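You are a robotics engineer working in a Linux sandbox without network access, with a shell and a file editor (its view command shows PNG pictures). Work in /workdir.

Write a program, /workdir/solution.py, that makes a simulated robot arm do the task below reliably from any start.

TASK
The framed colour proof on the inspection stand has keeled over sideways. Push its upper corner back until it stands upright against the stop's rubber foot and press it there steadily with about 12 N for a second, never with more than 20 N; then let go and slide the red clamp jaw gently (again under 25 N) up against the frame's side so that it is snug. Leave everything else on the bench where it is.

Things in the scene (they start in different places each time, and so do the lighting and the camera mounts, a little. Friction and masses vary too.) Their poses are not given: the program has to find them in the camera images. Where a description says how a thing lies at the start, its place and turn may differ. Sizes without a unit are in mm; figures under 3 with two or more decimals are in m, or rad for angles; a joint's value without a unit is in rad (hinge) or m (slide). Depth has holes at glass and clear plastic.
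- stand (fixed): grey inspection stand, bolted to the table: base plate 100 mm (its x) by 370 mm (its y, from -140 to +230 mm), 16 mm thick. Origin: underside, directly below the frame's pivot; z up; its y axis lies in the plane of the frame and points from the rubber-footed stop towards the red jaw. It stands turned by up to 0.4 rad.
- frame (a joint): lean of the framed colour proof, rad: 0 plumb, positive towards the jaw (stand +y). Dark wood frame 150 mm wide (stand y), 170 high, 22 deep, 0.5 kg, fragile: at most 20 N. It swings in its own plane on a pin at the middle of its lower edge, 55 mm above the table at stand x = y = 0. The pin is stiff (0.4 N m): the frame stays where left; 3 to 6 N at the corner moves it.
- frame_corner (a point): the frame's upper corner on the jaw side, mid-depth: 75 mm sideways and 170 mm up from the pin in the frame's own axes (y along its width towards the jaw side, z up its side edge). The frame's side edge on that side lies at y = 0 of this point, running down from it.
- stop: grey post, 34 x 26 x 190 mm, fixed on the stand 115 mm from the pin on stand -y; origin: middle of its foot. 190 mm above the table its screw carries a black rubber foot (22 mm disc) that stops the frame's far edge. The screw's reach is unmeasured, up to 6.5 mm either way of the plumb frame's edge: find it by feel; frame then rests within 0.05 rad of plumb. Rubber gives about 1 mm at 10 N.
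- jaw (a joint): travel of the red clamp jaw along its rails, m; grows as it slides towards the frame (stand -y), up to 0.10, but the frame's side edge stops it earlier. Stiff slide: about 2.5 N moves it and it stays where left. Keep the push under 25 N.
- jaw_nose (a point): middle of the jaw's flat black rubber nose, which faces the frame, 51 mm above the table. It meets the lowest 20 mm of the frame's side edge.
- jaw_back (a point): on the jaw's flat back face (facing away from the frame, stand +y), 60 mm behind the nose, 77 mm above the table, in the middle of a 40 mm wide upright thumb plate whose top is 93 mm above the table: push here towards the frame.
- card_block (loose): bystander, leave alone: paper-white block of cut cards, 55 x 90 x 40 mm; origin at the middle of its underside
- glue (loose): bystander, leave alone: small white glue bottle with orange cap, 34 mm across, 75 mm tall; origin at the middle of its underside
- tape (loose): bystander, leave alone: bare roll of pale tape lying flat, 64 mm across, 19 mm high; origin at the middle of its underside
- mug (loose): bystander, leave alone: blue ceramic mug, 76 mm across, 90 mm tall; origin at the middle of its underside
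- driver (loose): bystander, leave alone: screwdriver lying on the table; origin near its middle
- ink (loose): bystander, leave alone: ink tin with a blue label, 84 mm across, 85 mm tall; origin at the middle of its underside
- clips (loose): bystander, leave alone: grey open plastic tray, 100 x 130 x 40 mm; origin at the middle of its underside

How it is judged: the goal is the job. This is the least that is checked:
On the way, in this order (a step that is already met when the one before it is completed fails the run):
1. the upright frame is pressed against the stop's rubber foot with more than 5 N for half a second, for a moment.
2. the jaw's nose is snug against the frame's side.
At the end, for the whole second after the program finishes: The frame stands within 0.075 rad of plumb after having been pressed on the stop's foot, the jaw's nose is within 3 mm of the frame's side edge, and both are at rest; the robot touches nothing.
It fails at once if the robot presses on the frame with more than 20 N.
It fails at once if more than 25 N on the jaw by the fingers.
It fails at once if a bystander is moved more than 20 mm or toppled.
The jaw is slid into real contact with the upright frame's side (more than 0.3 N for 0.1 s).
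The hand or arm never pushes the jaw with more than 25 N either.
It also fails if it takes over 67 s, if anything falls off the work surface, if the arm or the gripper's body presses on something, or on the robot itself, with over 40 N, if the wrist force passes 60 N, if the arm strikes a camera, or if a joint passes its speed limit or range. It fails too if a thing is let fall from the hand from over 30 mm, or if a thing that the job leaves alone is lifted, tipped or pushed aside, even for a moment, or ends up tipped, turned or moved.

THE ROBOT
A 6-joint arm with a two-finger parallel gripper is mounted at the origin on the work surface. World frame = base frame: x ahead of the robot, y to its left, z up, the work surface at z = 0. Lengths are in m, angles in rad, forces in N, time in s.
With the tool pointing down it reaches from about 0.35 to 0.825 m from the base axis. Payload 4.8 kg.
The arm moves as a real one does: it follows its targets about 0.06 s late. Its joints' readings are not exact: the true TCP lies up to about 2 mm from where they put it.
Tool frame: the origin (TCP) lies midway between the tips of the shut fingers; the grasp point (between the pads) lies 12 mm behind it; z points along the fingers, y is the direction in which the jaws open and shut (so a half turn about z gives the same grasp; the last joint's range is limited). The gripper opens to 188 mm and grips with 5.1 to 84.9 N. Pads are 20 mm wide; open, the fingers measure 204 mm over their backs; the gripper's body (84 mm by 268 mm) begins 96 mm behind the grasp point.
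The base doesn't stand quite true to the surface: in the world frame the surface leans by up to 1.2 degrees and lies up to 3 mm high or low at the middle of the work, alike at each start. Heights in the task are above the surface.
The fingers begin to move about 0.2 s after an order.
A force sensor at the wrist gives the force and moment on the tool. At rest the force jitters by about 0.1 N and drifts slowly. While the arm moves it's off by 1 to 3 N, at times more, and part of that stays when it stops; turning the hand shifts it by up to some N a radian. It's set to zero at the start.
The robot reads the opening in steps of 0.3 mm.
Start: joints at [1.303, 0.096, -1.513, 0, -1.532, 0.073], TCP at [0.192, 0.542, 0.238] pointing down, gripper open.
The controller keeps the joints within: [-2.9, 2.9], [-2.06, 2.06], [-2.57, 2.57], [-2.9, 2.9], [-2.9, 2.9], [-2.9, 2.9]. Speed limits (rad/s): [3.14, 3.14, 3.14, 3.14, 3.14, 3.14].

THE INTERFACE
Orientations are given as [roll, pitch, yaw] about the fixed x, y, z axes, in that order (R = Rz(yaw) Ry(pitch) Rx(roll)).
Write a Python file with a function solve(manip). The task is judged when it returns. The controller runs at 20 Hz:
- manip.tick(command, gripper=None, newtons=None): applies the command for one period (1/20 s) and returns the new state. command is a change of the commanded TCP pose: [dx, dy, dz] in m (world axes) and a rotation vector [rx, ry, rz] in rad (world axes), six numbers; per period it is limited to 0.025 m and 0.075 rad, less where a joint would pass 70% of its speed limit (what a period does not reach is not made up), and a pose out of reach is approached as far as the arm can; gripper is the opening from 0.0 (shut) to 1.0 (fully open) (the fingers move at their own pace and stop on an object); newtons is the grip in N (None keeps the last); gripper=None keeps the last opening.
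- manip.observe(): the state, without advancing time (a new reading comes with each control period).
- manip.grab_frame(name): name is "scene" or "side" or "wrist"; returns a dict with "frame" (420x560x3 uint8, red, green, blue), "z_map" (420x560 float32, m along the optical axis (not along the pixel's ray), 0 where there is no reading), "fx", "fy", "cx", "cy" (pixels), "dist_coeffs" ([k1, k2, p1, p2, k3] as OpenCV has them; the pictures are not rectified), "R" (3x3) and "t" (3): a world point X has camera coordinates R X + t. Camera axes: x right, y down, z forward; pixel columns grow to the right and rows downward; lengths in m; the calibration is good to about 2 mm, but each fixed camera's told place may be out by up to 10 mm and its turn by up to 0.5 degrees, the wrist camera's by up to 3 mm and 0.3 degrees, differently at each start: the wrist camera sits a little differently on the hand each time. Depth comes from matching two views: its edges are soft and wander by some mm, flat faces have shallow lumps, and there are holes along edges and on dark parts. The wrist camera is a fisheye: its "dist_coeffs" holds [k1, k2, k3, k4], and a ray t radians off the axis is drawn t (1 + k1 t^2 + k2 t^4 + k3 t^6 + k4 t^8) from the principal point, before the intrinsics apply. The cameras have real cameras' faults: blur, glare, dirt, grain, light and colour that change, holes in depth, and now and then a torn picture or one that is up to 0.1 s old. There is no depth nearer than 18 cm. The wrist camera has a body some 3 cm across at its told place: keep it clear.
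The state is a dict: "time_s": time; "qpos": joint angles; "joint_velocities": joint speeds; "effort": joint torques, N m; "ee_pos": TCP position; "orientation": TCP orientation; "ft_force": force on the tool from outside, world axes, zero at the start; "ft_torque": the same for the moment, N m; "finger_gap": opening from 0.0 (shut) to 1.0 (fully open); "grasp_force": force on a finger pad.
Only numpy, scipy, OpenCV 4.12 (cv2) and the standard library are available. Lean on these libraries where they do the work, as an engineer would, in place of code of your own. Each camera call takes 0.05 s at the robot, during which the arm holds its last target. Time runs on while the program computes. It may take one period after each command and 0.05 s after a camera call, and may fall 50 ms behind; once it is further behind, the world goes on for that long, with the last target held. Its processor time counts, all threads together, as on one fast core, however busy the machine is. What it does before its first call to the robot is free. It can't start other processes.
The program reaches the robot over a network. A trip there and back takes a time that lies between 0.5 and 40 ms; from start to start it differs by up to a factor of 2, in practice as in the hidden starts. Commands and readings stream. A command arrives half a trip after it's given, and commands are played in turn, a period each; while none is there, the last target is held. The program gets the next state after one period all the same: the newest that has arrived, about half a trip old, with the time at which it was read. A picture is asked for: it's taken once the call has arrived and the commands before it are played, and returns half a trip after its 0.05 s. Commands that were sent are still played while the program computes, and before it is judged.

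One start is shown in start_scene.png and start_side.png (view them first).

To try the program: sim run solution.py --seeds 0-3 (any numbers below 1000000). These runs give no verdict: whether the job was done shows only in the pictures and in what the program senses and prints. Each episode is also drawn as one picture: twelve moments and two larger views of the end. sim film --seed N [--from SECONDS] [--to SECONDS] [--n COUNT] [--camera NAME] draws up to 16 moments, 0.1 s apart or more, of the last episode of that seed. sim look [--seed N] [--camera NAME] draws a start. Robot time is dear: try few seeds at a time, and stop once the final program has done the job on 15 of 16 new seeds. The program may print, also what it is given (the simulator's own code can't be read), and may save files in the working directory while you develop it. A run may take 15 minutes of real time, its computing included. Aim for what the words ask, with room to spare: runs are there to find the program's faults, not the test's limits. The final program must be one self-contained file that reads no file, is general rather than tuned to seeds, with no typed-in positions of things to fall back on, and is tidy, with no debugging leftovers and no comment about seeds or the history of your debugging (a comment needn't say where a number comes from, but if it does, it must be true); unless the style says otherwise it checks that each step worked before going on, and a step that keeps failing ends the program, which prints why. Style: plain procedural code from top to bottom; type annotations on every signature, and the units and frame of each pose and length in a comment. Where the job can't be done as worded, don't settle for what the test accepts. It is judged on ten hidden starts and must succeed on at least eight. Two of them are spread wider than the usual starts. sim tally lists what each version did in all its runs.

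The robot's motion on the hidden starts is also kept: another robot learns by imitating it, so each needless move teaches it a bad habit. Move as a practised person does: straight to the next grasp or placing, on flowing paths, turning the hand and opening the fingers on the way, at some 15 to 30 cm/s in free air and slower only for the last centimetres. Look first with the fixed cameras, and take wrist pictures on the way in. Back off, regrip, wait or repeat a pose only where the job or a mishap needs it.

View /workdir/start_scene.png

View /workdir/start_side.png

```bash
cd /workdir; ls -la; sim --help; sim run --help; sim look --help; python3 -V; python3 -c "import matplotlib; print(matplotlib.__version__)"; nproc
```

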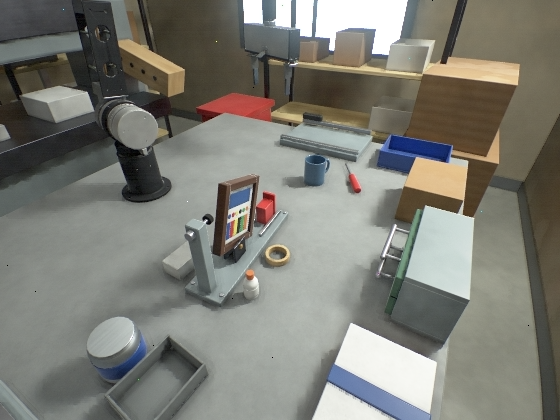

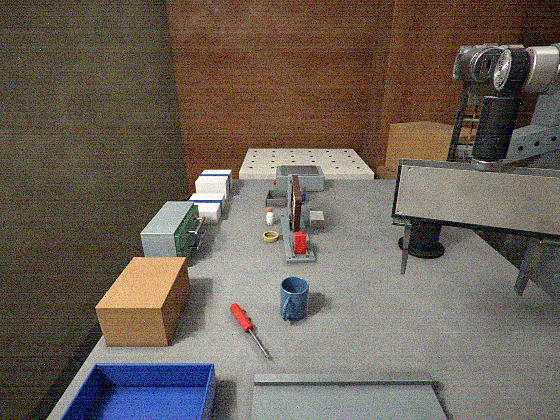

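```text
total 904
drwxr-xr-x  3 agent agent   4096 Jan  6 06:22 .
drwxr-xr-x 23 root  root    4096 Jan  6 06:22 ..
drwxr-xr-x  2 agent agent   4096 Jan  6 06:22 pics
-rw-r--r--  1 agent agent 306343 Jan  1  1970 start_scene.png
-rw-r--r--  1 agent agent 604140 Jan  1  1970 start_side.png
usage: sim [-h] {run,look,film,tally} ...

positional arguments:
  {run,look,film,tally}

options:
  -h, --help            show this help message and exit
usage: sim run [-h] [--seeds SEEDS] [--film] program

positional arguments:
  program

options:
  -h, --help     show this help message and exit
  --seeds SEEDS
  --film
usage: sim look [-h] [--seed SEED] [--camera CAMERA]

options:
  -h, --help       show this help message and exit
  --seed SEED
  --camera CAMERA
Python 3.13.15
4
Traceback (most recent call last):
  File "<string>", line 1, in <module>
    import matplotlib; print(matplotlib.__version__)
    ^^^^^^^^^^^^^^^^^
ModuleNotFoundError: No module named 'matplotlib'
```

```bash
cd /workdir; mkdir -p data; cat > grab.py <<'E'
import numpy as np, pickle, time, glob
def solve(manip):
    s=manip.observe(); print(s)
    d={'state':s}
    for n in ['scene','side','wrist']:
        d[n]=manip.grab_frame(n); d[n+'2']=manip.grab_frame(n)
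        print(n,{k:v for k,v in d[n].items() if k not in('frame','z_map')})
    pickle.dump(d,open('data/g_%d.pkl'%time.time_ns(),'wb'))
E
sim run grab.py --seeds 0-3; ls data pics
```

```text
seed 0: ran (1.69 s)
  peaks (forces smoothed over 0.04 s; joint_speed as a share of its limit): {'wrist_N': 0.03, 'joint_speed': 0.0}
  printed:
    {'time_s': 0.0, 'qpos': array([ 1.29998188,  0.10125255, -1.5132496 ,  0.00460223, -1.53165529,
            0.07305716]), 'joint_velocities': array([ 5.16786157e-04, -1.78585617e-04,  6.16549265e-04, -2.47690569e-04,
           -9.55316483e-04, -2.56811471e-06]), 'effort': array([ 2.34034358e-01, -2.21975503e+01,  2.58260707e+01, -1.23273829e+00,
           -6.12194021e-04,  1.92352176e-02]), 'ee_pos': array([0.19216057, 0.54189305, 0.23535729]), 'orientation': array([-3.13734026,  0.00488863,  1.22674453]), 'ft_force': array([0., 0., 0.]), 'ft_torque': array([-2.88909522e-05, -4.06504928e-04,  2.45899059e-04]), 'grasp_force': 0.0, 'finger_gap': 1.000265731292517}
    scene {'fx': 298.06, 'fy': 297.255, 'cx': 276.90125, 'cy': 203.38375, 'dist_coeffs': array([ 0.057, -0.05 ,  0.   ,  0.   ,  0.   ]), 'R': array([[ 0.84926495,  0.52796531, -0.00129373],
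           [ 0.31235084, -0.50440826, -0.80499022],
           [-0.42565948,  0.68324589, -0.59328666]]), 't': array([-0.42447117, -0.06214266,  1.07493678])}
    side {'fx': 320.4075, 'fy': 320.45125, 'cx': 281.24125000000004, 'cy': 205.66750000000002, 'dist_coeffs': array([-0.03299,  0.0374 ,  0.00034, -0.00014, -0.01302]), 'R': array([[-0.99987809,  0.0043078 ,  0.01500836],
           [-0.01227308,  0.37739315, -0.92597181],
           [-0.00965296, -0.92604312, -0.37729427]]), 't': array([0.52515467, 0.13854431, 1.17290738])}
    wrist {'fx': 216.56599999999997, 'fy': 216.65349999999998, 'cx': 279.0905, 'cy': 212.50300000000001, 'dist_coeffs': array([-0.02034, -0.0004 , -0.00025, -0.00034]), 'R': array([[ 0.94126489, -0.33765044, -0.00354811],
           [-0.32547645, -0.91002552,  0.25674626],
           [-0.08991936, -0.24051141, -0.96647233]]), 't': array([0.00673342, 0.52233006, 0.59075419])}
seed 1: ran (1.72 s)
  peaks (forces smoothed over 0.04 s; joint_speed as a share of its limit): {'wrist_N': 0.03, 'joint_speed': 0.0}
  printed:
    {'time_s': 0.0, 'qpos': array([ 1.29999759,  0.10126694, -1.51327151,  0.0045866 , -1.53165085,
            0.07309871]), 'joint_velocities': array([ 9.12848237e-05,  1.21363148e-04,  7.07301364e-04, -1.72127300e-05,
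            2.28720911e-04,  5.34316854e-04]), 'effort': array([  0.24434713, -22.25991155,  25.84960805,  -1.2256758 ,
             0.05193938,   0.04449868]), 'ee_pos': array([0.19215573, 0.54188773, 0.23533811]), 'orientation': array([-3.13735837,  0.00491944,  1.22671926]), 'ft_force': array([0., 0., 0.]), 'ft_torque': array([0.00471162, 0.0031409 , 0.00177539]), 'grasp_force': 0.0, 'finger_gap': 1.000265731292517}
    scene {'fx': 298.06, 'fy': 297.255, 'cx': 276.90125, 'cy': 203.38375, 'dist_coeffs': array([ 0.057, -0.05 ,  0.   ,  0.   ,  0.   ]), 'R': array([[ 0.85613378,  0.51672194,  0.00577774],
           [ 0.28749032, -0.46697969, -0.83622921],
           [-0.42939989,  0.71758512, -0.54834964]]), 't': array([-0.43274855, -0.04866603,  1.06697766])}
    side {'fx': 320.4075, 'fy': 320.45125, 'cx': 281.24125000000004, 'cy': 205.66750000000002, 'dist_coeffs': array([-0.03299,  0.0374 ,  0.00034, -0.00014, -0.01302]), 'R': array([[-0.99932206,  0.02596024, -0.02610545],
           [ 0.03405793,  0.38257721, -0.92329558],
           [-0.01398163, -0.92355874, -0.38320199]]), 't': array([0.52491974, 0.11580261, 1.19540097])}
    wrist {'fx': 216.56599999999997, 'fy': 216.65349999999998, 'cx': 279.0905, 'cy': 212.50300000000001, 'dist_coeffs': array([-0.02034, -0.0004 , -0.00025, -0.00034]), 'R': array([[ 0.94126385, -0.33765336, -0.00354576],
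           [-0.32548028, -0.91002551,  0.25674143],
           [-0.08991634, -0.24050735, -0.96647363]]), 't': array([0.0067333 , 0.52233364, 0.59075394])}
seed 2: ran (1.74 s)
  peaks (forces smoothed over 0.04 s; joint_speed as a share of its limit): {'wrist_N': 0.03, 'joint_speed': 0.0}
  printed:
    {'time_s': 0.0, 'qpos': array([ 1.30001873,  0.10126748, -1.51326141,  0.00460077, -1.53166794,
            0.07311131]), 'joint_velocities': array([ 1.45535069e-05, -2.62805369e-04,  1.62402172e-03,  2.30401146e-04,
           -6.94250136e-05, -4.55008639e-04]), 'effort': array([ 2.34205200e-01, -2.23018315e+01,  2.58242122e+01, -1.23368634e+00,
            3.70299542e-03, -3.40438215e-02]), 'ee_pos': array([0.1921386 , 0.5418909 , 0.23534251]), 'orientation': array([-3.13734486,  0.00492803,  1.22672733]), 'ft_force': array([0., 0., 0.]), 'ft_torque': array([-7.23287628e-05,  6.84495923e-04,  5.16173893e-04]), 'grasp_force': 0.0, 'finger_gap': 1.000265731292517}
    scene {'fx': 298.06, 'fy': 297.255, 'cx': 276.90125, 'cy': 203.38375, 'dist_coeffs': array([ 0.057, -0.05 ,  0.   ,  0.   ,  0.   ]), 'R': array([[ 0.84234275,  0.53844147, -0.02322671],
           [ 0.30356164, -0.50962277, -0.8050683 ],
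           [-0.44531901,  0.6710927 , -0.59272722]]), 't': array([-0.42099798, -0.07296398,  1.07390426])}
    side {'fx': 320.4075, 'fy': 320.45125, 'cx': 281.24125000000004, 'cy': 205.66750000000002, 'dist_coeffs': array([-0.03299,  0.0374 ,  0.00034, -0.00014, -0.01302]), 'R': array([[-0.99999043, -0.00269219, -0.00344859],
           [ 0.00209569,  0.39716931, -0.91774296],
           [ 0.00384041, -0.91774141, -0.39715987]]), 't': array([0.54025221, 0.13311274, 1.20226718])}
    wrist {'fx': 216.56599999999997, 'fy': 216.65349999999998, 'cx': 279.0905, 'cy': 212.50300000000001, 'dist_coeffs': array([-0.02034, -0.0004 , -0.00025, -0.00034]), 'R': array([[ 0.94126415, -0.33765251, -0.00354646],
           [-0.32547944, -0.91002627,  0.25673981],
           [-0.08991621, -0.24050568, -0.96647405]]), 't': array([0.00673276, 0.52233518, 0.59075391])}
seed 3: ran (1.72 s)
  peaks (forces smoothed over 0.04 s; joint_speed as a share of its limit): {'wrist_N': 0.03, 'joint_speed': 0.0}
  printed:
    {'time_s': 0.0, 'qpos': array([ 1.3000035 ,  0.10126466, -1.51327709,  0.00459898, -1.53162971,
            0.07309043]), 'joint_velocities': array([-8.67786784e-05,  3.20330239e-04,  1.30007449e-03,  3.52884922e-04,
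           -5.63814659e-04, -3.10512265e-04]), 'effort': array([ 1.94402107e-01, -2.23722611e+01,  2.58134984e+01, -1.18033278e+00,
            2.61443332e-02, -6.60721656e-03]), 'ee_pos': array([0.19214963, 0.54189548, 0.23533578]), 'orientation': array([-3.13734469,  0.00490252,  1.22673287]), 'ft_force': array([0., 0., 0.]), 'ft_torque': array([-0.0037092 ,  0.00058096,  0.00282762]), 'grasp_force': 0.0, 'finger_gap': 1.000265731292517}
    scene {'fx': 298.06, 'fy': 297.255, 'cx': 276.90125, 'cy': 203.38375, 'dist_coeffs': array([ 0.057, -0.05 ,  0.   ,  0.   ,  0.   ]), 'R': array([[ 0.84264505,  0.53842646, -0.00680228],
           [ 0.31378726, -0.50126915, -0.80639122],
           [-0.43759214,  0.6773671 , -0.59134333]]), 't': array([-0.42295442, -0.08263715,  1.08269862])}
    side {'fx': 320.4075, 'fy': 320.45125, 'cx': 281.24125000000004, 'cy': 205.66750000000002, 'dist_coeffs': array([-0.03299,  0.0374 ,  0.00034, -0.00014, -0.01302]), 'R': array([[-9.99973544e-01,  7.23248744e-03,  7.76419419e-04],
           [ 1.80016874e-03,  3.49476203e-01, -9.36943511e-01],
           [-7.04777229e-03, -9.36917325e-01, -3.49479977e-01]]), 't': array([0.50944162, 0.15822582, 1.19361373])}
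    wrist {'fx': 216.56599999999997, 'fy': 216.65349999999998, 'cx': 279.0905, 'cy': 212.50300000000001, 'dist_coeffs': array([-0.02034, -0.0004 , -0.00025, -0.00034]), 'R': array([[ 0.94126385, -0.33765336, -0.00354576],
           [-0.32548028, -0.91002551,  0.25674143],
           [-0.08991634, -0.24050735, -0.96647363]]), 't': array([0.00673226, 0.52233394, 0.59075428])}
4 run
data:
g_1799216565066962808.pkl
g_1799216565328569828.pkl
g_1799216565353289979.pkl
g_1799216565949001703.pkl

pics:
```

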